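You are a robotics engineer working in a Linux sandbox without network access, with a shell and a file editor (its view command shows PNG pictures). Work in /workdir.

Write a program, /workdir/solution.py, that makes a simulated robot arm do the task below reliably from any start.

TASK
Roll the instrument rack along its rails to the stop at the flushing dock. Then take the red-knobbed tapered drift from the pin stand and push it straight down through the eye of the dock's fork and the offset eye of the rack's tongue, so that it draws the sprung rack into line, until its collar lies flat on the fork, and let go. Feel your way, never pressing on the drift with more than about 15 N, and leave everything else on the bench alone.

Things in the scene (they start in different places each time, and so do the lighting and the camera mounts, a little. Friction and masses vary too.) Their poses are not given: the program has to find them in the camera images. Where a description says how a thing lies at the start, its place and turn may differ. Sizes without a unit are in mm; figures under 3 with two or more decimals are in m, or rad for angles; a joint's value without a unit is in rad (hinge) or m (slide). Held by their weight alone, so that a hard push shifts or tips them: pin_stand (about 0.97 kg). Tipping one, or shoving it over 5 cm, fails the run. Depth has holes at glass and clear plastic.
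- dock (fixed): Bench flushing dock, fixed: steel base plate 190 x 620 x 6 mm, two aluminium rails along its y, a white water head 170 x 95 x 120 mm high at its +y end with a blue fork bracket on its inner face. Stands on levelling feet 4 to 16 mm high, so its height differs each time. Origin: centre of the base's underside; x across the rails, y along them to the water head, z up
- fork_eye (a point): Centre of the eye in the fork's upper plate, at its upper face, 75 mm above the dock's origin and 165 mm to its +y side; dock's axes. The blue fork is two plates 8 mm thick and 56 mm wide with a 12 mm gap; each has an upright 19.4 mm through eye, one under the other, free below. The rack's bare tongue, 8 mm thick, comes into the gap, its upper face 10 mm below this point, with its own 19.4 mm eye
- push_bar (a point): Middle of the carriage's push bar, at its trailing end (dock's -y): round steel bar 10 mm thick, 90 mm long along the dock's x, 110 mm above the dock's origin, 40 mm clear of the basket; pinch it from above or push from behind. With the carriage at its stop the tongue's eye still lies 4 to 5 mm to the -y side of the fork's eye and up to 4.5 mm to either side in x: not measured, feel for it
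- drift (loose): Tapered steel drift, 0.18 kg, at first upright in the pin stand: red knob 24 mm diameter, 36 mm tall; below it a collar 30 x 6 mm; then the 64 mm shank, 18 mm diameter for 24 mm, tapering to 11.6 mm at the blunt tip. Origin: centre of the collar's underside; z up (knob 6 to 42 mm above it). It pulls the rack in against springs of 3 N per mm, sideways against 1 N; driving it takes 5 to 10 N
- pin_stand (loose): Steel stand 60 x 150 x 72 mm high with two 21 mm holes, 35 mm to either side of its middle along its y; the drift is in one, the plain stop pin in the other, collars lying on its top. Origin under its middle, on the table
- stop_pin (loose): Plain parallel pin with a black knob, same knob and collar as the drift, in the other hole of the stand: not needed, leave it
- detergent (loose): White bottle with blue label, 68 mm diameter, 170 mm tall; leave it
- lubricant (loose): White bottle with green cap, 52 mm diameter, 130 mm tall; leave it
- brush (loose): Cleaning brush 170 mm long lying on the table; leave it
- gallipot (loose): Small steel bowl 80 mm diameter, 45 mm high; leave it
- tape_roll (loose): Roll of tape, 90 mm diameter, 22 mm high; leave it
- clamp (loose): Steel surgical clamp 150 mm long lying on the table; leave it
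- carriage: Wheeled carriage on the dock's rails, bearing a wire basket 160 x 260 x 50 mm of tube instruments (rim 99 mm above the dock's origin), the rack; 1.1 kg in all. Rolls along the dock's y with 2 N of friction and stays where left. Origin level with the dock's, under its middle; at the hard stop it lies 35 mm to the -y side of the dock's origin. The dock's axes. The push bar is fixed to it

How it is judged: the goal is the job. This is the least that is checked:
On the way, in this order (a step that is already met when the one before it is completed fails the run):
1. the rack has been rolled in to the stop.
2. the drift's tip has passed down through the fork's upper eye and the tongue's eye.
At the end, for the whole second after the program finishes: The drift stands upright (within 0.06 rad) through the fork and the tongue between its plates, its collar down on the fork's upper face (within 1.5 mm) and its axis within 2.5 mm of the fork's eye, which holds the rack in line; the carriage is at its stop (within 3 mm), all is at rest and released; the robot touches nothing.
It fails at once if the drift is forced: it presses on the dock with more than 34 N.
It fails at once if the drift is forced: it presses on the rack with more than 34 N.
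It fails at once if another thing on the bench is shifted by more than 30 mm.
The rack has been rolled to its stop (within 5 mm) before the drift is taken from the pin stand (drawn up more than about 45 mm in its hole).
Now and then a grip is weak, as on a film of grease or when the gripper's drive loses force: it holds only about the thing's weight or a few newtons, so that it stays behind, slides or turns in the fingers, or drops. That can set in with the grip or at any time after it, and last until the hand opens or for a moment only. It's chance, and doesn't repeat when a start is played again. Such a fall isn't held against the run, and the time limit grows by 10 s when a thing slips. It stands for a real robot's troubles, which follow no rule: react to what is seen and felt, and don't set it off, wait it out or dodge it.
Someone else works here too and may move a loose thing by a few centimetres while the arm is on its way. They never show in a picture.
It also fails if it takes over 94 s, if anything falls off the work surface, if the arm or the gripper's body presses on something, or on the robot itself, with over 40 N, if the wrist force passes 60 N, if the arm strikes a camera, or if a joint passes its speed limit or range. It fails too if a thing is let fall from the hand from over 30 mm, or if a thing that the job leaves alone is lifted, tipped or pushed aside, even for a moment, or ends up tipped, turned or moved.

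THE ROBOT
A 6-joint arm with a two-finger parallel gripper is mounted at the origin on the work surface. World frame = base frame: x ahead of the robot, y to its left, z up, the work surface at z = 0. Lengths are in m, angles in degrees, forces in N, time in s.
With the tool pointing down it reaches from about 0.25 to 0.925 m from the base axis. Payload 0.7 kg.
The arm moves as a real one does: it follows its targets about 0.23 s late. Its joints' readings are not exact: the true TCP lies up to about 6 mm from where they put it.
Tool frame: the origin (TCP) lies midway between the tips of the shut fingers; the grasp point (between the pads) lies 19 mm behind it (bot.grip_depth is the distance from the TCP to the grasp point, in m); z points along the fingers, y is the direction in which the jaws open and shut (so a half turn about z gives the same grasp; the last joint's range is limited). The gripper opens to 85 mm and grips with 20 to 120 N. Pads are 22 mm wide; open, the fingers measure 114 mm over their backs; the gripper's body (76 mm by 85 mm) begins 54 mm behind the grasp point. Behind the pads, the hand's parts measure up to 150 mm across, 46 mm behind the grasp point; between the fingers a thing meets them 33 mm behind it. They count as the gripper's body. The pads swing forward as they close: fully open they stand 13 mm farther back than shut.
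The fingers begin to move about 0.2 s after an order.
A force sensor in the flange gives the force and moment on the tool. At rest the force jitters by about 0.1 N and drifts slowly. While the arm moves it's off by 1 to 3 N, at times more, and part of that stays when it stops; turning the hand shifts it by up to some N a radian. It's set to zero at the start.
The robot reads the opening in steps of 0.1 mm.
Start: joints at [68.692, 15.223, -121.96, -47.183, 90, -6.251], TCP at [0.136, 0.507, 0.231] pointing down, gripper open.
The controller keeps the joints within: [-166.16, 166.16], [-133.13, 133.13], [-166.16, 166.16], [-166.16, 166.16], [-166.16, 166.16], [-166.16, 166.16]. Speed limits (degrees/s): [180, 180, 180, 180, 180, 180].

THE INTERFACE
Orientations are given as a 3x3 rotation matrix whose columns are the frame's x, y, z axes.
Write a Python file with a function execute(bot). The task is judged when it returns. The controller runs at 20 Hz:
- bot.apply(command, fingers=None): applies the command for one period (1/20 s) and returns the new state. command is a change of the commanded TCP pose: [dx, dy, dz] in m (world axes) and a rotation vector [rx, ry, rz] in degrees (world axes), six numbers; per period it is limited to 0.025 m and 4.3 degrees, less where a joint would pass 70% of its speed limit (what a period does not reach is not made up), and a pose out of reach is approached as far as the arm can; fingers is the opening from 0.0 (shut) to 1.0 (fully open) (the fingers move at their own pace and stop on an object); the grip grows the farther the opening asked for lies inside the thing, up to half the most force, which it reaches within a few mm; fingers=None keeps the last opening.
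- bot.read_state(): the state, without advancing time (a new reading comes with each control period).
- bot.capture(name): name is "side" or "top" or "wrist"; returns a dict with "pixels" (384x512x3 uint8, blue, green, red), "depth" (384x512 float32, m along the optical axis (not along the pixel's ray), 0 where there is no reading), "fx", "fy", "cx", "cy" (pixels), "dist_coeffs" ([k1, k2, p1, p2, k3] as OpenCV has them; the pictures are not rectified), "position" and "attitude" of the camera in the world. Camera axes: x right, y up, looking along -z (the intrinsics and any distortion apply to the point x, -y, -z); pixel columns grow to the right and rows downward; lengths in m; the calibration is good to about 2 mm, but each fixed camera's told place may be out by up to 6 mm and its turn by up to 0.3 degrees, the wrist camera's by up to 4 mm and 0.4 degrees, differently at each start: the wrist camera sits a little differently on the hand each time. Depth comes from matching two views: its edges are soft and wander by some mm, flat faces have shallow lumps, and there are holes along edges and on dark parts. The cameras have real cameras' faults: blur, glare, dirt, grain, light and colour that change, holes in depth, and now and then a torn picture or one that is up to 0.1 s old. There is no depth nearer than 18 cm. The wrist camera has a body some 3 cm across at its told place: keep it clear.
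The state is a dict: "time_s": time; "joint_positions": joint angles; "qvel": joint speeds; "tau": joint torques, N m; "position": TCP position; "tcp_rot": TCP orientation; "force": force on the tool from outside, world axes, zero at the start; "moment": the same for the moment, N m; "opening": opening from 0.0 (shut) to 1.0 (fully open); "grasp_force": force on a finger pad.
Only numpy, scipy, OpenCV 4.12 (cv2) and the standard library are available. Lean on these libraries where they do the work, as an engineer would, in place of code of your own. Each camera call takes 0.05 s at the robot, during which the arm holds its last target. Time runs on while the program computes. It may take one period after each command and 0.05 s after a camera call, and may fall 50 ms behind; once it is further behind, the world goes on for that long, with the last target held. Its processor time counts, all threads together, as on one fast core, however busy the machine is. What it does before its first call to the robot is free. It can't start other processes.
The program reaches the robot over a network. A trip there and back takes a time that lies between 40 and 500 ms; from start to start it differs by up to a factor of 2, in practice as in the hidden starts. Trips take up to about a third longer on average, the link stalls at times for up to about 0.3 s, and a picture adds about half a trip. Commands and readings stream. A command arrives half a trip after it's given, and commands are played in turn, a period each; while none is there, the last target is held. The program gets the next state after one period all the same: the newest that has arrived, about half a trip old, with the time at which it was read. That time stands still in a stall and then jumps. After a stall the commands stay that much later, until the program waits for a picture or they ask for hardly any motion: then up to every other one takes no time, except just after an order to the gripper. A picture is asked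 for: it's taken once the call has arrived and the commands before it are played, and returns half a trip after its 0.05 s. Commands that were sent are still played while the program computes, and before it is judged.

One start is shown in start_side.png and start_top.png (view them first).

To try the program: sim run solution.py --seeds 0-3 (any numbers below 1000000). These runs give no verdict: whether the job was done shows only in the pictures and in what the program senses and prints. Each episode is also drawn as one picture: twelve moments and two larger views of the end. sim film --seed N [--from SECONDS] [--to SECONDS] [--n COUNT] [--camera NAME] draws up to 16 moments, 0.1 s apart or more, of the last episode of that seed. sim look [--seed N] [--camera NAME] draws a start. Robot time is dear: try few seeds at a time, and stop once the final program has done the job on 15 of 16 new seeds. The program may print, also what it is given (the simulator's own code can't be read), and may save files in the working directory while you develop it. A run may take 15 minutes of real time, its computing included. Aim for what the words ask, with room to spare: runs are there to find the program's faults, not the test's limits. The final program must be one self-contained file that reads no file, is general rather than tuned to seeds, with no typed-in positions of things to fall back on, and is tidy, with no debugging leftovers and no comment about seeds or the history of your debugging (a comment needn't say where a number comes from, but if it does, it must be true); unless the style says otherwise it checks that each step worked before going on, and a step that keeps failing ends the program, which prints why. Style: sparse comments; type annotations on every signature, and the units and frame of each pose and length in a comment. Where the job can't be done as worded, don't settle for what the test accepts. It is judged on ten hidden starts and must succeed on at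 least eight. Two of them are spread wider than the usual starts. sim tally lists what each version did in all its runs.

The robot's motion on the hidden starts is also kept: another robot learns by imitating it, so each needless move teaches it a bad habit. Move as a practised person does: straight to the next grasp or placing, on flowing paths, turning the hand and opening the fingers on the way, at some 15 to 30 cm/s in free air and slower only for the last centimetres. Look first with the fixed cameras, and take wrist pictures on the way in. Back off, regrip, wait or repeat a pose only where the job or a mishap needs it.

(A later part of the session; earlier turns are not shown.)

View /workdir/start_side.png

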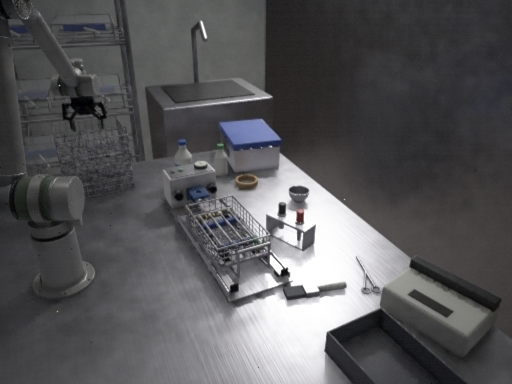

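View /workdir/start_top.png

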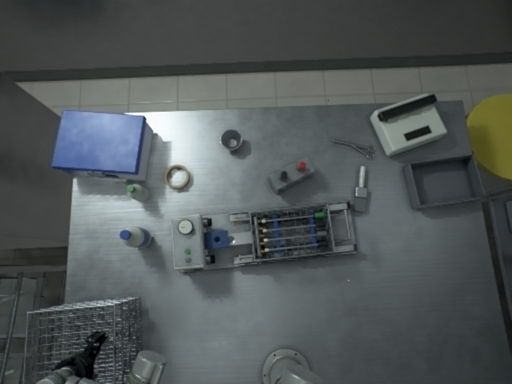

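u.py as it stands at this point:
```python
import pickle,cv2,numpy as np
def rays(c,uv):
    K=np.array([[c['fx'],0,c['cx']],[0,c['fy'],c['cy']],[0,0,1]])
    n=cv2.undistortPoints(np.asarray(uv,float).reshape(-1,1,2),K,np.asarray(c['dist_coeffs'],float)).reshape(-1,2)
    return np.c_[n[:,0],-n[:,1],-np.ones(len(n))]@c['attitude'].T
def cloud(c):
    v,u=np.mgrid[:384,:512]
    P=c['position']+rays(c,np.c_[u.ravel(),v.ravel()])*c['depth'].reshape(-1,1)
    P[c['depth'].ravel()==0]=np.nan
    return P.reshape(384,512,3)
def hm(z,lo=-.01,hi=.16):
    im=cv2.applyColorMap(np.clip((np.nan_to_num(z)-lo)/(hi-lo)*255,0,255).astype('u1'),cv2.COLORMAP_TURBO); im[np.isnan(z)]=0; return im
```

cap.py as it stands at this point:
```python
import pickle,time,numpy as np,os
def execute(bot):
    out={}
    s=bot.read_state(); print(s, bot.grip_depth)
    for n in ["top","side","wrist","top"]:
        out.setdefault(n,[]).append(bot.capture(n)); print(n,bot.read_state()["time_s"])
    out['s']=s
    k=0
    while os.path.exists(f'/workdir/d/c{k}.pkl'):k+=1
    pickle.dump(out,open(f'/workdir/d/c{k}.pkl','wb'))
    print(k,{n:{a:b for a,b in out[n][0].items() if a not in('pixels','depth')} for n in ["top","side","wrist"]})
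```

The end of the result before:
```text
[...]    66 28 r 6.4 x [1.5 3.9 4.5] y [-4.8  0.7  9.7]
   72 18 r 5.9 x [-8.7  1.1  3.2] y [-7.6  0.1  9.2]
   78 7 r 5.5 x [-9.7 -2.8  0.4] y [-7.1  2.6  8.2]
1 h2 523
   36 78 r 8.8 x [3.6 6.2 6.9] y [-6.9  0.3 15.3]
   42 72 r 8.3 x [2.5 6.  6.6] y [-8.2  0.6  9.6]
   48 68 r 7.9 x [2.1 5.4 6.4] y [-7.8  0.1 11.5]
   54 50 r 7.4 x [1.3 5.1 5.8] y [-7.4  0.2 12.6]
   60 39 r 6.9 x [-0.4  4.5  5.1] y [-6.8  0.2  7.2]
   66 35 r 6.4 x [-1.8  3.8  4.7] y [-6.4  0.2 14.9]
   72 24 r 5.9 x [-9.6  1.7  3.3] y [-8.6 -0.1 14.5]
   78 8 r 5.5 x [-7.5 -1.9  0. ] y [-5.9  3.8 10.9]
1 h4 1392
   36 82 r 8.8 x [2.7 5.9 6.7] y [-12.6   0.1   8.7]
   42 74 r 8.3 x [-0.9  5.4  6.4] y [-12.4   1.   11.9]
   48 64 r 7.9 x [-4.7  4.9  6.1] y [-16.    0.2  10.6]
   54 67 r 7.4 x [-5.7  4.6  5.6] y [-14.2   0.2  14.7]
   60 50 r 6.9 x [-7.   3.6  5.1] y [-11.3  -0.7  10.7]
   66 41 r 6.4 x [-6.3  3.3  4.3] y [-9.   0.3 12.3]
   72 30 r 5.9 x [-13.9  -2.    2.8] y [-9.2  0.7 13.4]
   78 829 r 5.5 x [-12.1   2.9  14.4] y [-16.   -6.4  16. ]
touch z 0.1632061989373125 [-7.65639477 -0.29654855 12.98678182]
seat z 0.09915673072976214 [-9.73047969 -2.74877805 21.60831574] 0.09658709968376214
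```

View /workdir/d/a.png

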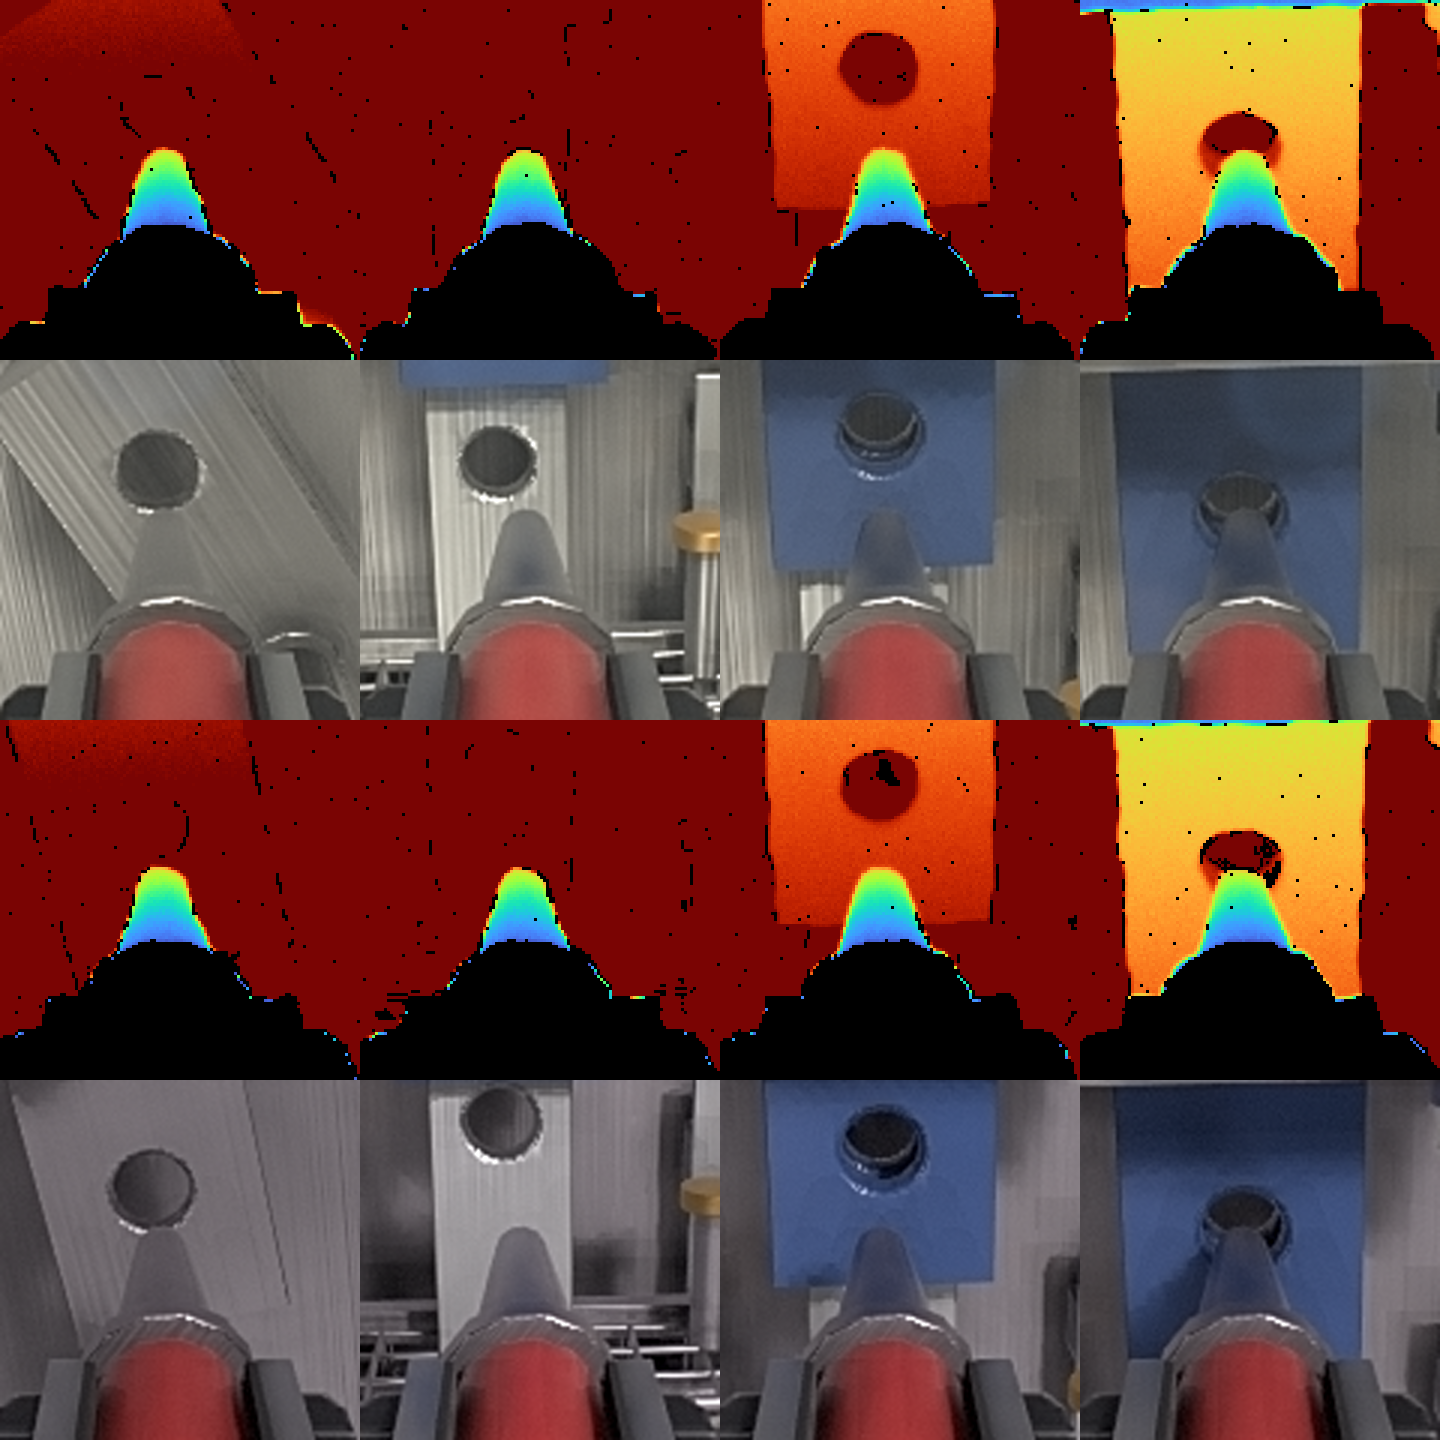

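```bash
cd /workdir; cat > solution.py <<'E'
"""Roll the rack to its stop, then pin it to the dock's fork with the tapered drift.

Lengths are in m, forces in N, times in s, angles in rad. Points and rotations are in the
world (robot base) frame unless a comment names the dock's axes or the tool frame.
"""
from dataclasses import dataclass
from functools import lru_cache
from typing import Any, Callable, Optional, TypeVar

import cv2
import numpy as np
from scipy import ndimage, optimize
from scipy.spatial.transform import Rotation

cv2.setNumThreads(1)

Array = np.ndarray
Found = TypeVar("Found")

PERIOD = 0.05
UP = np.array([0.0, 0.0, 1.0])
STROKE = 0.085  # m, widest opening of the gripper
TRIES = 4

# Dock: m, along its own axes
HEAD_SIZE = (0.095, 0.170)
HEAD_TOP, FORK_TOP, BAR_HEIGHT = 0.126, 0.075, 0.110  # above its origin
HEAD_TO_EYE, HEAD_TO_BAR_AT_STOP = 0.0975, 0.478  # from the middle of the water head
BAR_RADIUS = 0.005
FORK_WIDTH, FORK_END_TO_EYE = 0.056, 0.035
EYE_RADIUS, EYE_RIM_RADIUS = 0.0097, 0.011
PLATE_DEPTHS = (0.0, 0.010, 0.020)  # upper faces of fork, tongue and lower plate, below the eye
TONGUE_WIDTH, TONGUE_SHORTFALL, TONGUE_PLAY = 0.037, 0.0045, 0.0045

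# Drift: m, along its axis
KNOB_TOP, SHANK, TAPER = 0.042, 0.064, 0.040
KNOB_RADIUS, SHANK_RADIUS, TIP_RADIUS = 0.012, 0.009, 0.0058
STAND_HEIGHT = 0.072

# Hand and arm
PAD_HALF_WIDTH = 0.011  # m
GRIP_LENGTH = 0.030  # m of the knob between the pads
OPEN, GRIP, SHUT = 0.62, 0.1, 0.0  # shares of the stroke
TRAVEL_SPEED, ACCELERATION, TURN_RATE = 0.28, 0.8, 1.0  # m/s, m/s^2, rad/s
CARRY_HEIGHT = 0.135  # m, drift's tip above the table: clears the basket and the stop pin
LEVER = 0.22  # m, from the force sensor down to where the drift bears on the eyes
STIFFNESS, LAG = 11500.0, 0.4  # N/m vertically; s from a command to its felt effect
PRESS_LIMIT = 13.0  # N


class StepFailed(Exception):
    """A step of the job did not work."""


@dataclass
class Dock:
    axes: Array  # columns: the dock's x, y, z in the world
    eye: Array  # centre of the fork's eye, world, m
    bar: Array  # middle of the push bar at the start, world, m
    travel: float  # m the carriage has to roll

    @property
    def along(self) -> Array:
        return self.axes[:, 1]

    @property
    def hand(self) -> Array:
        """Tool rotation in the world: down, jaws across the rails, camera towards the head."""
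        return np.column_stack([self.along, self.axes[:, 0], -UP])


# ---------------------------------------------------------------- seeing


@lru_cache(maxsize=None)
def pixel_rays(shape: tuple, fx: float, fy: float, cx: float, cy: float, distortion: tuple) -> Array:
    """Each pixel's ray at unit depth, camera frame."""
    matrix = np.array([[fx, 0, cx], [0, fy, cy], [0, 0, 1]])
    x, y = cv2.initInverseRectificationMap(
        matrix, np.array(distortion), np.eye(3), np.eye(3), shape[::-1], cv2.CV_32FC1)
    return np.dstack([x, -y, -np.ones_like(x)])


class View:
    """A picture with its depth as world points (m, NaN where there is no reading)."""

    def __init__(self, picture: dict) -> None:
        self.colour = picture["pixels"].astype(np.float32)
        self.position = np.asarray(picture["position"])
        self.attitude = np.asarray(picture["attitude"])
        self.lens = tuple(picture[key] for key in ("fx", "fy", "cx", "cy"))
        self.distortion = tuple(picture["dist_coeffs"])
        depth = np.where(picture["depth"] > 0, picture["depth"], np.nan)
        rays = pixel_rays(depth.shape, *self.lens, self.distortion)
        self.points = (rays * depth[..., None]) @ self.attitude.T + self.position

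    def local(self, origin: Array, axes: Array) -> Array:
        """The points (m) in the frame with this world origin and these axes."""
        return (self.points - origin) @ axes

    def project(self, points: Array) -> Array:
        """Pixel (column, row) of world points (m)."""
        fx, fy, cx, cy = self.lens
        matrix = np.array([[fx, 0, cx], [0, fy, cy], [0, 0, 1]])
        seen = (np.atleast_2d(points) - self.position) @ self.attitude * [1, -1, -1]
        pixels, _ = cv2.projectPoints(seen, np.zeros(3), np.zeros(3), matrix, np.array(self.distortion))
        return pixels.reshape(-1, 2)

    def level(self) -> "View":
        """Take the camera's error in height and tilt out of the points, going by the table."""
        points = self.points[::3, ::3].reshape(-1, 3)
        points = points[np.hypot(points[:, 0], points[:, 1]) < 0.9]
        design = np.column_stack([points[:, :2], np.ones(len(points))])
        plane = np.zeros(3)
        for band in (0.02, 0.01, 0.004):
            flat = abs(points[:, 2] - design @ plane) < band
            plane = np.linalg.lstsq(design[flat], points[flat, 2], rcond=None)[0]
        self.points[..., 2] -= self.points[..., :2] @ plane[:2] + plane[2]
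        return self


def largest_patch(mask: Array) -> Array:
    labels, count = ndimage.label(ndimage.binary_opening(ndimage.binary_closing(mask)))
    if count == 0:
        return np.zeros_like(mask)
    return mask & (labels == 1 + np.argmax(np.bincount(labels.ravel())[1:]))


def span(values: Array) -> tuple[float, float]:
    """Middle and extent of evenly spread values."""
    low, high = np.percentile(values, [2, 98])
    return (low + high) / 2, (high - low) / 0.96


def find_dock(view: View) -> Optional[Dock]:
    """The dock in a levelled top view: a flat top of the water head's size, in line with a bar."""
    height = view.points[..., 2]
    raised = ndimage.binary_closing(abs(height - HEAD_TOP - 0.012) < 0.026)
    labels, _ = ndimage.label(ndimage.binary_opening(raised, iterations=2))
    for label in np.flatnonzero(np.bincount(labels.ravel())[1:] > 400) + 1:
        top = np.nanmedian(height[labels == label])
        face = view.points[largest_patch((labels == label) & (abs(height - top) < 0.012))]
        if len(face) < 300:
            continue
        centre, size, turn = cv2.minAreaRect(face[:, :2].astype(np.float32))
        if np.any(abs(np.sort(size) - HEAD_SIZE) > 0.02):
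            continue
        origin = np.array([*centre, top - HEAD_TOP])
        for half_turn in (0, 180):
            yaw = turn + half_turn + (90 if size[0] < size[1] else 0)
            axes = Rotation.from_euler("z", yaw, degrees=True).as_matrix()
            x, y, z = view.local(origin, axes).reshape(-1, 3).T
            fork = (abs(x) < 0.025) & (abs(y + HEAD_TO_EYE) < 0.03) & (abs(z - FORK_TOP) < 0.01)
            bar = (abs(x) < 0.09) & (abs(y + 0.56) < 0.1) & (abs(z - BAR_HEIGHT - 0.006) < 0.011)
            if fork.sum() < 80 or bar.sum() < 12:
                continue
            bar &= abs(y - np.percentile(y[bar], 30)) < 0.012
            middle = axes @ [span(x[bar])[0], np.median(y[bar]), 0.0]
            distance = np.linalg.norm(middle)
            along = -middle / distance
            return Dock(axes=np.column_stack([np.cross(along, UP), along, UP]),
                        eye=origin - HEAD_TO_EYE * along + FORK_TOP * UP,
                        bar=origin + middle + BAR_HEIGHT * UP,
                        travel=distance - HEAD_TO_BAR_AT_STOP)
    return None


def find_bar(view: View, dock: Dock) -> Optional[Array]:
    """Middle of the push bar (world, m) in a wrist view."""
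    points = view.local(dock.bar, dock.axes)
    points = points[np.all(abs(points) < [0.025, 0.022, 0.02], axis=-1)]
    if len(points) < 60:
        return None
    top = np.percentile(points[:, 2], 90)
    crest = points[points[:, 2] > top - 0.002]
    return dock.bar + dock.axes @ [0.0, np.median(crest[:, 1]), top - BAR_RADIUS]


def redness(view: View) -> Array:
    """Near zero or below for grey, brass and orange things, and 0.2 or more for the knob."""
    blue, green, red = cv2.split(cv2.GaussianBlur(view.colour, (3, 3), 0))
    return (red - green - abs(green - blue)) / (red + green + blue + 30)


def find_knob(view: View, height: float, noise: float = 0.002) -> Optional[Array]:
    """Centre of the red knob's top (world, m), near `height` (m); `noise` (m) is the depth's."""
    x, y, z = np.moveaxis(view.points, -1, 0)
    near = (abs(z - height) < 0.02) & (np.hypot(x, y) < 0.95)
    score = np.where(near, redness(view), 0.0)
    best = cv2.blur(score, (5, 5))
    if best.max() < 0.025:
        return None
    row, column = np.unravel_index(np.argmax(best), best.shape)
    around = np.s_[max(row - 3, 0):row + 4, max(column - 3, 0):column + 4]
    centre = np.median(view.points[around][near[around]], axis=0)
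    points = view.points[near]
    points = points[np.linalg.norm((points - centre)[:, :2], axis=1) < 2.4 * KNOB_RADIUS]
    top = points[abs(points[:, 2] - np.percentile(points[:, 2], 75)) < noise]
    widths = [span(top[:, axis])[1] for axis in (0, 1)]
    if max(abs(width - 2 * KNOB_RADIUS) for width in widths) > 0.003 + 1.5 * noise:
        return None
    return np.array([*top[:, :2].mean(axis=0), np.median(top[:, 2])])


def jaw_offset(view: View, tcp: Array, rotation: Array, opening: float) -> float:
    """How far (m, tool y) the middle of the jaws appears from where the camera's mount puts it.

    The pads are too near for depth, so they show as holes either side of the gap.
    """
    ends = view.project(tcp + np.outer([-0.5, 0.5], rotation[:, 1]) * opening - 0.003 * rotation[:, 2])
    (left, right), row = ends[:, 0], int(ends[:, 1].mean())
    holes = np.isnan(view.points[row - 8:row + 9, :, 2]).mean(axis=0)
    rise = np.gradient(ndimage.gaussian_filter1d(holes, 2.0))
    columns, shifts = np.arange(len(rise)), np.arange(-14, 14, 0.25)
    score = np.interp(right + shifts, columns, rise) - np.interp(left + shifts, columns, rise)
    return float(shifts[np.argmax(score)] * opening / (right - left))


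def find_tip(view: View, tcp: Array, rotation: Array, reach: float) -> Optional[tuple[Array, float]]:
    """The held drift's tip (tool frame, m) and its tilt (rad) between the pads.

    `reach` (m) is how far beyond the TCP the tip lay when the drift was gripped.
    """
    points = view.local(tcp, rotation)
    points = points[np.all(abs(points - [0, 0, reach - 0.016]) < [0.035, 0.012, 0.034], axis=-1)]
    body = points[points[:, 2] < reach - 0.006]
    if len(body) < 80:
        return None

    def off_cone(pose: Array, cloud: Array) -> Array:
        rise = reach - cloud[:, 2]
        radius = np.minimum(TIP_RADIUS + rise * (SHANK_RADIUS - TIP_RADIUS) / TAPER, SHANK_RADIUS)
        return np.hypot(cloud[:, 0] - pose[0] + pose[2] * rise, cloud[:, 1] - pose[1]) - radius

    start = [np.median(body[:, 0]) - 0.007, np.median(body[:, 1]), 0.0]
    pose = optimize.least_squares(off_cone, start, args=(body,), loss="cauchy", f_scale=0.0005,
                                  x_scale=[0.001, 0.001, 0.03], max_nfev=25).x
    if np.mean(abs(off_cone(pose, body)) < 0.001) < 0.5:
        return None
    facing = points[:, 0] - pose[0] + pose[2] * (reach - points[:, 2]) > 0.002
    end = np.percentile(points[facing & (abs(off_cone(pose, points)) < 0.0015), 2], 99) + 0.002
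    return np.array([pose[0] + pose[2] * (end - reach), pose[1], end]), float(pose[2])


def fit_fork_outline(view: View, eye: Array, axes: Array) -> Array:
    """Move the eye (world, m) within the fork's face until rim and edges match the picture."""
    grain, half = 0.00025, 170  # m per pixel, and pixels, of the face seen square on
    corners = np.array([[-1, -1], [1, -1], [1, 1], [-1, 1]], np.float32)
    seen = view.project(eye + corners * half * grain @ axes[:, :2].T).astype(np.float32)
    warp = cv2.getPerspectiveTransform(seen, (corners + 1) * half)
    face = cv2.warpPerspective(view.colour, warp, (2 * half + 1,) * 2, flags=cv2.INTER_CUBIC)
    face = cv2.GaussianBlur(face, (0, 0), 1.5)
    slope = [cv2.Sobel(face, cv2.CV_32F, *order) for order in ((1, 0), (0, 1))]

    turn = np.linspace(0, 2 * np.pi, 48, endpoint=False)
    rim = np.column_stack([np.cos(turn), np.sin(turn)])
    sides = [(sign * FORK_WIDTH / 2, y, sign, 0) for sign in (-1, 1) for y in np.linspace(-0.025, 0.025, 20)]
    end = [(x, -FORK_END_TO_EYE, 0, -1) for x in np.linspace(-0.025, 0.025, 30)]
    outline = np.vstack([np.hstack([EYE_RIM_RADIUS * rim, rim]), sides, end])  # x, y, normal
    search = 8
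    score = np.zeros((2 * search + 1,) * 2)
    for x, y, normal_x, normal_y in outline:
        column, row = half + round(x / grain), half + round(y / grain)
        window = np.s_[row - search:row + search + 1, column - search:column + search + 1]
        score += np.sqrt(np.linalg.norm(normal_x * slope[0][window] + normal_y * slope[1][window], axis=-1))
    row, column = np.unravel_index(np.argmax(score), score.shape)
    return eye + axes[:, :2] @ [column - search, row - search] * grain


def find_eyes(view: View, dock: Dock) -> Optional[tuple[Array, Array]]:
    """The fork's eye (world, m) and the offset of the tongue's eye from it (world, m)."""
    points = view.local(dock.eye, dock.axes)
    x, y, z = np.moveaxis(points, -1, 0)
    close = (np.hypot(x, y) < 0.02) & (abs(z) < 0.02)
    if close.sum() < 300:
        return None
    top = np.percentile(z[close], 65)
    fork = largest_patch((abs(x) < 0.05) & (y > -0.06) & (y < 0.02) & (abs(z - top) < 0.003))
    if fork.sum() < 1000:
        return None
    middle, width = span(x[fork])
    end = np.percentile(y[fork], 0.5)
    if abs(width - FORK_WIDTH) > 0.005:
        return None
    rough = dock.eye + dock.axes @ [middle, end + FORK_END_TO_EYE, np.median(z[fork])]
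    eye = fit_fork_outline(view, rough, dock.axes)

    x, y, z = np.moveaxis(view.local(eye, dock.axes), -1, 0)
    tongue = largest_patch((abs(x) < 0.032) & (abs(y + FORK_END_TO_EYE + 0.010) < 0.007)
                           & (abs(z + PLATE_DEPTHS[1]) < 0.003))
    if tongue.sum() < 150:
        return None
    aside, width = span(x[tongue])
    if abs(width - TONGUE_WIDTH) > 0.005:
        return None
    return eye, dock.axes @ [np.clip(aside, -TONGUE_PLAY, TONGUE_PLAY), -TONGUE_SHORTFALL, 0.0]


# ---------------------------------------------------------------- moving


class Arm:
    """Streams TCP targets (world, m), carrying the velocity from one move into the next."""

    def __init__(self, bot: Any) -> None:
        self.bot = bot
        self.state = bot.read_state()
        self.target = np.array(self.state["position"])
        self.rotation = np.array(self.state["tcp_rot"])
        self.velocity = np.zeros(3)
        self.fresh = True
        camera = View(bot.capture("wrist"))
        self.camera_place = (camera.position - self.target) @ self.rotation  # tool frame, m
        self.camera_turn = self.rotation.T @ camera.attitude  # tool frame

    @property
    def position(self) -> Array:
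        return np.asarray(self.state["position"])

    @property
    def opening(self) -> float:
        """m between the pads."""
        return self.state["opening"] * STROKE

    def step(self, velocity: Array, turn: Optional[Array] = None, fingers: Optional[float] = None) -> None:
        """One period at `velocity` (world, m/s), turning by the rotation vector `turn` (world, rad)."""
        turn = np.zeros(3) if turn is None else turn
        before = self.state["time_s"]
        self.state = self.bot.apply(np.concatenate([velocity * PERIOD, np.degrees(turn)]), fingers)
        self.fresh = self.state["time_s"] > before
        self.velocity = velocity
        self.target = self.target + velocity * PERIOD
        self.rotation = Rotation.from_rotvec(turn).as_matrix() @ self.rotation

    def hold(self, seconds: float, fingers: Optional[float] = None) -> None:
        for _ in range(round(seconds / PERIOD)):
            self.step(np.zeros(3), fingers=fingers)

    def move(self, goal: Array, speed: float = TRAVEL_SPEED, rotation: Optional[Array] = None,
             fingers: Optional[float] = None, blend: float = 0.0) -> None:
        """Go to `goal` (world, m); with `blend` (m), return that far short of it, still moving."""
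        while True:
            way = goal - self.target
            distance = np.linalg.norm(way)
            turn = np.zeros(3) if rotation is None else Rotation.from_matrix(rotation @ self.rotation.T).as_rotvec()
            angle = np.linalg.norm(turn)
            if distance <= blend or (distance < 1e-4 and angle < 1e-3):
                return
            pace = min(speed, np.sqrt(1.2 * ACCELERATION * distance), distance / PERIOD)
            change = way * pace / max(distance, 1e-9) - self.velocity
            change *= min(1.0, ACCELERATION * PERIOD / max(np.linalg.norm(change), 1e-9))
            share = min(1.0, speed * PERIOD / max(distance, 1e-9), TURN_RATE * PERIOD / max(angle, 1e-9))
            self.step(self.velocity + change, turn * share, fingers)

    def load(self) -> Array:
        """Force on a held drift (world, N); sideways it comes from the moment, which is steadier."""
        moment = self.state["moment"]
        return np.array([-moment[1] / LEVER, moment[0] / LEVER, self.state["force"][2]])

    def pose_in(self, view: View) -> tuple[Array, Array]:
        """TCP position (world, m) and rotation when a wrist view was taken."""
        rotation = view.attitude @ self.camera_turn.T
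        return view.position - rotation @ self.camera_place, rotation

    def look(self, camera: str, what: str, find: Callable[[View], Optional[Found]]) -> Found:
        for _ in range(TRIES):
            found = find(View(self.bot.capture(camera)))
            if found is not None:
                return found
        raise StepFailed(f"cannot see {what} with the {camera} camera")


# ---------------------------------------------------------------- the job


def survey(view: View) -> Optional[tuple[Dock, Array]]:
    """The dock and the top of the red knob (world, m) in a top view."""
    view.level()
    dock, knob = find_dock(view), find_knob(view, STAND_HEIGHT + KNOB_TOP, noise=0.007)
    return None if dock is None or knob is None else (dock, knob)


def roll_rack(arm: Arm, dock: Dock) -> None:
    """Push the bar from behind with shut fingers until the stop is felt."""
    behind = -(BAR_RADIUS + PAD_HALF_WIDTH) * dock.along - 0.012 * UP
    gap = -0.012 * dock.along
    heading = (dock.bar - arm.target) * [1, 1, 0]
    arm.move(arm.target + 0.06 * heading / np.linalg.norm(heading) + 0.05 * UP, blend=0.035)
    arm.move(dock.bar + behind + gap + 0.075 * UP, rotation=dock.hand, fingers=SHUT, blend=0.008)
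    bar = arm.look("wrist", "the push bar", lambda view: find_bar(view, dock))
    arm.move(bar + behind + gap, speed=0.16, rotation=dock.hand, blend=0.004)

    stop = bar + behind + dock.travel * dock.along
    unloaded = arm.load()
    while (unloaded - arm.load()) @ dock.along < 6.0:
        way = stop - arm.target
        left = way @ dock.along
        if left < -0.025:
            raise StepFailed("the rack's stop was not felt")
        pace = min(np.clip(2.5 * (left - 0.002), 0.008, 0.07), arm.velocity @ dock.along + 0.015)
        arm.step(pace * dock.along * (arm.fresh or left > 0.01) + 8.0 * (way - left * dock.along))
    short = (stop - arm.position) @ dock.along
    if short > 0.012:
        raise StepFailed(f"the rack jammed {short * 1000:.0f} mm short of its stop")
    arm.move(arm.target - 0.008 * dock.along, speed=0.08, blend=0.004)
    arm.move(arm.target - 0.006 * dock.along + 0.06 * UP, blend=0.025)


def holding(arm: Arm) -> bool:
    return abs(arm.opening - 2 * KNOB_RADIUS) < 0.005


def grip_knob(arm: Arm, dock: Dock, knob: Array) -> Optional[Array]:
    """Grip the upright drift near `knob`; the knob's top (world, m), or None if the grip missed."""
    for _ in range(TRIES):
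        arm.move(knob + 0.055 * UP, rotation=dock.hand, fingers=OPEN, blend=0.004)

        def sight(view: View) -> Optional[tuple[Array, float]]:
            seen = find_knob(view, knob[2])
            return None if seen is None else (seen, jaw_offset(view, *arm.pose_in(view), arm.opening))

        seen, aside = arm.look("wrist", "the red knob", sight)
        moved, knob = np.linalg.norm((seen - knob)[:2]), seen
        if moved < 0.018:
            break
    else:
        raise StepFailed("the red knob does not stay in one place")
    over = knob - aside * dock.hand[:, 1]
    arm.move(over + 0.02 * UP, speed=0.15, rotation=dock.hand, blend=0.01)
    arm.move(over - GRIP_LENGTH * UP, speed=0.12)
    arm.hold(0.15)
    arm.hold(0.25, fingers=GRIP)
    arm.move(arm.target + 0.001 * UP)  # the pads swing forward as they close
    for _ in range(20):
        arm.hold(PERIOD)
        if arm.state["grasp_force"] > 30:
            break
    return knob if holding(arm) else None


def fetch_drift(arm: Arm, dock: Dock, knob: Array) -> float:
    """Draw the drift out of the stand; how far (m) its tip lies beyond the TCP."""
    for _ in range(TRIES):
        gripped = grip_knob(arm, dock, knob)
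        if gripped is None:
            print("missed the knob; gripping again")
            arm.hold(0.5, fingers=OPEN)
            arm.move(arm.target + 0.06 * UP, blend=0.02)
            continue
        knob, seat = gripped, arm.target
        reach = arm.position[2] - knob[2] + KNOB_TOP + SHANK
        arm.move(seat + 0.03 * UP, speed=0.08, blend=0.01)
        arm.move(np.array([*seat[:2], CARRY_HEIGHT + reach]), speed=0.2, blend=0.008)
        if holding(arm):
            tip, tilt = arm.look("wrist", "the drift", lambda view: find_tip(view, *arm.pose_in(view), reach))
            return reach
        print("the drift stayed behind; gripping again")
    raise StepFailed("the drift could not be drawn from the stand")


def drive(arm: Arm, eye: Array, aim: Array, tip: Array) -> float:
    """Feel the drift down through the eyes; the depth (m) below the eye at which its tip stopped.

    `aim` is where the tip enters, from the eye; `tip` is the tip from the TCP (both world, m).
    """
    unloaded = arm.load()
    give = np.zeros(3)
    friction, stuck = 0.0, 0.0
    while True:
        load = arm.load() - unloaded
        press, sideways = load[2], load * [1, 1, 0]
        depth = (eye - arm.position - tip)[2]
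        asked = (eye - arm.target - tip)[2]
        face = next((face for face in PLATE_DEPTHS if depth < face + 0.0012), SHANK)
        feeling = asked > face - 0.0005
        if depth < face - 0.001:
            friction += 0.3 * (press - friction)
        stuck = stuck + PERIOD if press > PRESS_LIMIT - 2 else 0.0
        touched = feeling and press > min(max(friction, 0.0) + 4.0, PRESS_LIMIT)
        if touched or stuck > 2.0 or depth > SHANK + 0.014:
            arm.step(UP * max(press - friction, 0.0) / STIFFNESS / PERIOD)
            return depth

        if feeling:
            pace = max((PRESS_LIMIT - press) / (STIFFNESS * LAG), 0.001)
        else:
            pace = min(0.003 * (PRESS_LIMIT - press), 0.018, 0.003 + 5.0 * (face - 0.0005 - asked))

        # The taper takes up the play in the fork's eye, and the hand yields to what is left.
        play = EYE_RADIUS - np.interp(asked, [0, TAPER], [TIP_RADIUS, SHANK_RADIUS])
        line = eye - tip + aim * min(1.0, play / np.linalg.norm(aim))
        push = np.linalg.norm(sideways)
        if push > 0.7:
            give += sideways * (1 - 0.7 / push) * 0.0003 * PERIOD * arm.fresh
        elif depth < PLATE_DEPTHS[1]:
            give += (line - arm.position) * [1, 1, 0] * 0.8 * PERIOD * arm.fresh
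        arm.step((line + give - arm.target) * [1, 1, 0] * 0.5 / PERIOD - UP * pace * arm.fresh)


def insert_drift(arm: Arm, dock: Dock, reach: float) -> None:
    arm.move(dock.eye - 0.045 * dock.along + (0.042 + reach) * UP)
    arm.hold(0.3)

    def sight(view: View) -> Optional[tuple]:
        tcp, rotation = arm.pose_in(view)
        eyes, held = find_eyes(view, dock), find_tip(view, tcp, rotation, reach)
        return None if eyes is None or held is None else (*eyes, *held)

    dock.eye, offset, tip, tilt = arm.look("wrist", "the eyes and the drift's tip", sight)
    print("dbg eyes", dock.eye.round(4), (offset @ dock.axes).round(4), tip.round(4), round(tilt, 3), round(reach, 4))
    tip[2] = reach
    tip = arm.rotation @ tip
    arm.move(dock.eye + offset / 2 - tip + 0.012 * UP, speed=0.12)
    depth = drive(arm, dock.eye, offset / 2, tip)
    print("dbg depth", depth)


def execute(bot: Any) -> None:
    try:
        arm = Arm(bot)
        dock, knob = arm.look("top", "the dock and the red knob", survey)
        roll_rack(arm, dock)
        reach = fetch_drift(arm, dock, knob)
        insert_drift(arm, dock, reach)
        arm.hold(0.6, fingers=OPEN)
        arm.move(arm.target + 0.085 * UP)
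        knob = arm.look("wrist", "the red knob", lambda view: find_knob(view, dock.eye[2] + KNOB_TOP))
        print("dbg final", ((knob - dock.eye) @ dock.axes).round(4))
    except StepFailed as failure:
        print(f"stopped: {failure}")
E
cat > dev.py <<'E'
import sys,pickle,os,inspect,traceback; sys.path.insert(0,'/workdir')
import numpy as np
import solution as S
class Bot:
    def __init__(s,b): s.b=b; s.log=[]; s.pics=[]; s.grip_depth=b.grip_depth; s.cmd=None
    def who(s):
        f=sys._getframe(2); n=[]
        while f:
            if f.f_code.co_filename.endswith('solution.py'): n.append(f.f_code.co_name)
            f=f.f_back
        return next((x for x in n if x not in('step','hold','move','look')),'')
    def read_state(s):
        st=s.b.read_state()
        if s.cmd is None: s.cmd=st['position'].copy()
        return st
    def apply(s,c,fingers=None):
        st=s.b.apply(c,fingers); s.cmd=s.cmd+c[:3]; s.log.append((s.cmd,st,s.who())); return st
    def capture(s,n):
        c=s.b.capture(n); s.pics.append((n+':'+s.who(),c,s.b.read_state())); return c
def execute(bot,hook=None):
    b=Bot(bot)
    if hook: hook(b)
    try: S.execute(b)
    except Exception: traceback.print_exc(file=sys.stdout)
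    k=0
    while True:
        try: f=open(f'/workdir/d/r{k}.pkl','xb'); break
        except FileExistsError: k+=1
    pickle.dump((b.log,b.pics),f); f.close()
    L=[s for c,s,w in b.log if w=='drive']
    G=[s['grasp_force'] for c,s,w in b.log if w in('drive','insert_drift','fetch_drift')]
    if L:
        t0,t1=L[0]['time_s'],L[-1]['time_s']; F=np.array([s['force']-L[0]['force'] for c,s,w in b.log if t0<=s['time_s']<=t1+.6])
        print('drive %.1f-%.1f maxFz %.1f maxFxy %.1f'%(t0,t1,F[:,2].max(),np.hypot(F[:,0],F[:,1]).max()),'min grasp',round(min(G)))
    print('log',k,'pics',len(b.pics))
E
cat > t.py <<'E'
import solution as S,pickle,time,numpy as np
from u import cloud
for k in range(8):
    c=pickle.load(open(f'd/c{k}.pkl','rb'))['top'][0]; t=time.process_time(); v=S.View(c); e=np.nanmax(abs(v.points-cloud(c))) if k==0 else 0
    r=S.survey(v); print(k,e,r and (r[0].eye.round(3),r[0].bar.round(3),round(r[0].travel,4),r[1].round(3)),round(time.process_time()-t,2))
class B:
    def read_state(s): return d['s']
    def capture(s,n): return d['wrist'][0]
d=pickle.load(open(f'd/c0.pkl','rb')); A=S.Arm(B())
for f in ('e0','e1','s0','s1'):
    log,pics=pickle.load(open(f'd/{f}.pkl','rb')); dock,knob=S.survey(S.View(pics[0][1]))
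    for t,c,s in pics:
        t0=time.process_time(); v=S.View(c)
        if t in('knob','knob2'): print(f,t,S.find_knob(v,.114),S.jaw_offset(v,*A.pose_in(v),s['opening']*.085))
        if t in('lift','h1','h2'): print(f,t,S.find_tip(v,*A.pose_in(v),.0768),round(time.process_time()-t0,2))
        if t in('h1','fork2','fork3','fork4'): r=S.find_eyes(v,dock); print(f,t,r and (r[0].round(4),(r[1]@dock.axes).round(4)),round(time.process_time()-t0,2))
        if t=='bar': print(f,t,S.find_bar(v,dock)-dock.bar)
E
python3 t.py
```

```text
0 1.278191843478993e-07 (array([0.523, 0.173, 0.076]), array([ 0.465, -0.247,  0.111]), np.float64(0.0433), array([ 0.712, -0.012,  0.113])) 6.96
1 0 (array([0.476, 0.203, 0.086]), array([ 0.429, -0.214,  0.121]), np.float64(0.0398), array([ 0.709, -0.045,  0.111])) 0.28
2 0 (array([0.424, 0.271, 0.077]), array([ 0.481, -0.169,  0.112]), np.float64(0.0629), array([0.617, 0.103, 0.109])) 0.08
3 0 (array([0.469, 0.177, 0.085]), array([ 0.418, -0.253,  0.12 ]), np.float64(0.0528), array([0.637, 0.069, 0.111])) 0.3
4 0 (array([0.503, 0.192, 0.087]), array([ 0.451, -0.237,  0.122]), np.float64(0.0514), array([0.672, 0.099, 0.11 ])) 0.11
5 0 (array([0.478, 0.216, 0.085]), array([ 0.444, -0.226,  0.12 ]), np.float64(0.0626), array([0.678, 0.076, 0.111])) 0.32
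6 0 (array([0.444, 0.186, 0.081]), array([ 0.43 , -0.231,  0.116]), np.float64(0.0365), array([0.605, 0.119, 0.113])) 0.92
7 0 (array([0.489, 0.211, 0.081]), array([ 0.458, -0.24 ,  0.116]), np.float64(0.0719), array([ 0.708, -0.076,  0.109])) 1.34
e0 knob [0.63561273 0.0685278  0.10849775] 0.002053374828959691
e0 lift (array([-0.00260412,  0.00140726,  0.07910424]), -0.008903841263225729) 0.03
e0 h1 (array([-0.00324099,  0.00123621,  0.08007785]), -0.022655058520378704) 0.03
e0 h1 (array([0.4663, 0.1824, 0.084 ]), array([-0.0019, -0.0045,  0.    ])) 0.06
e0 h2 (array([-0.00311318,  0.00144279,  0.08200739]), -0.01686769529941715) 0.02
e1 knob [ 0.70925477 -0.04075448  0.11003846] 0.0011407637938664948
e1 lift (array([-0.0017029 ,  0.00074507,  0.07880446]), 0.0033729602762026583) 0.03
e1 h1 (array([-0.00198226,  0.00066444,  0.07767196]), -0.0015274665105278996) 0.03
e1 h1 (array([0.4742, 0.2173, 0.0864]), array([ 0.0001, -0.0045,  0.    ])) 0.1
e1 h2 (array([-0.00177147,  0.00057368,  0.07775768]), -0.0004924076008561406) 0.03
s0 bar [ 0.00058919 -0.00452848 -0.00035494]
s0 fork2 (array([0.4208, 0.272 , 0.0769]), array([ 0.0037, -0.0045,  0.    ])) 0.04
s0 fork3 (array([0.4211, 0.2723, 0.0769]), array([ 0.0039, -0.0045,  0.    ])) 0.04
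s0 fork4 (array([0.4199, 0.2724, 0.0765]), array([ 0.0034, -0.0045,  0.    ])) 0.04
s0 knob [0.616249   0.09736094 0.10942259] -0.0015965724744924832
s0 knob2 [0.61629188 0.09784668 0.10937275] -0.0012544498013869476
s1 bar [5.59899409e-05 4.05138085e-04 1.01100918e-03]
s1 fork2 (array([0.5227, 0.1797, 0.0761]), array([ 0.0017, -0.0045,  0.    ])) 0.4
s1 fork3 (array([0.5233, 0.1799, 0.0761]), array([ 0.0018, -0.0045,  0.    ])) 0.12
s1 fork4 (array([0.5218, 0.1801, 0.0758]), array([ 0.002 , -0.0045,  0.    ])) 0.05
s1 knob [ 0.71244729 -0.01276937  0.10966776] 0.0022808178207035456
s1 knob2 [ 0.71295898 -0.01261961  0.1097084 ] 0.0022808178207035365
```

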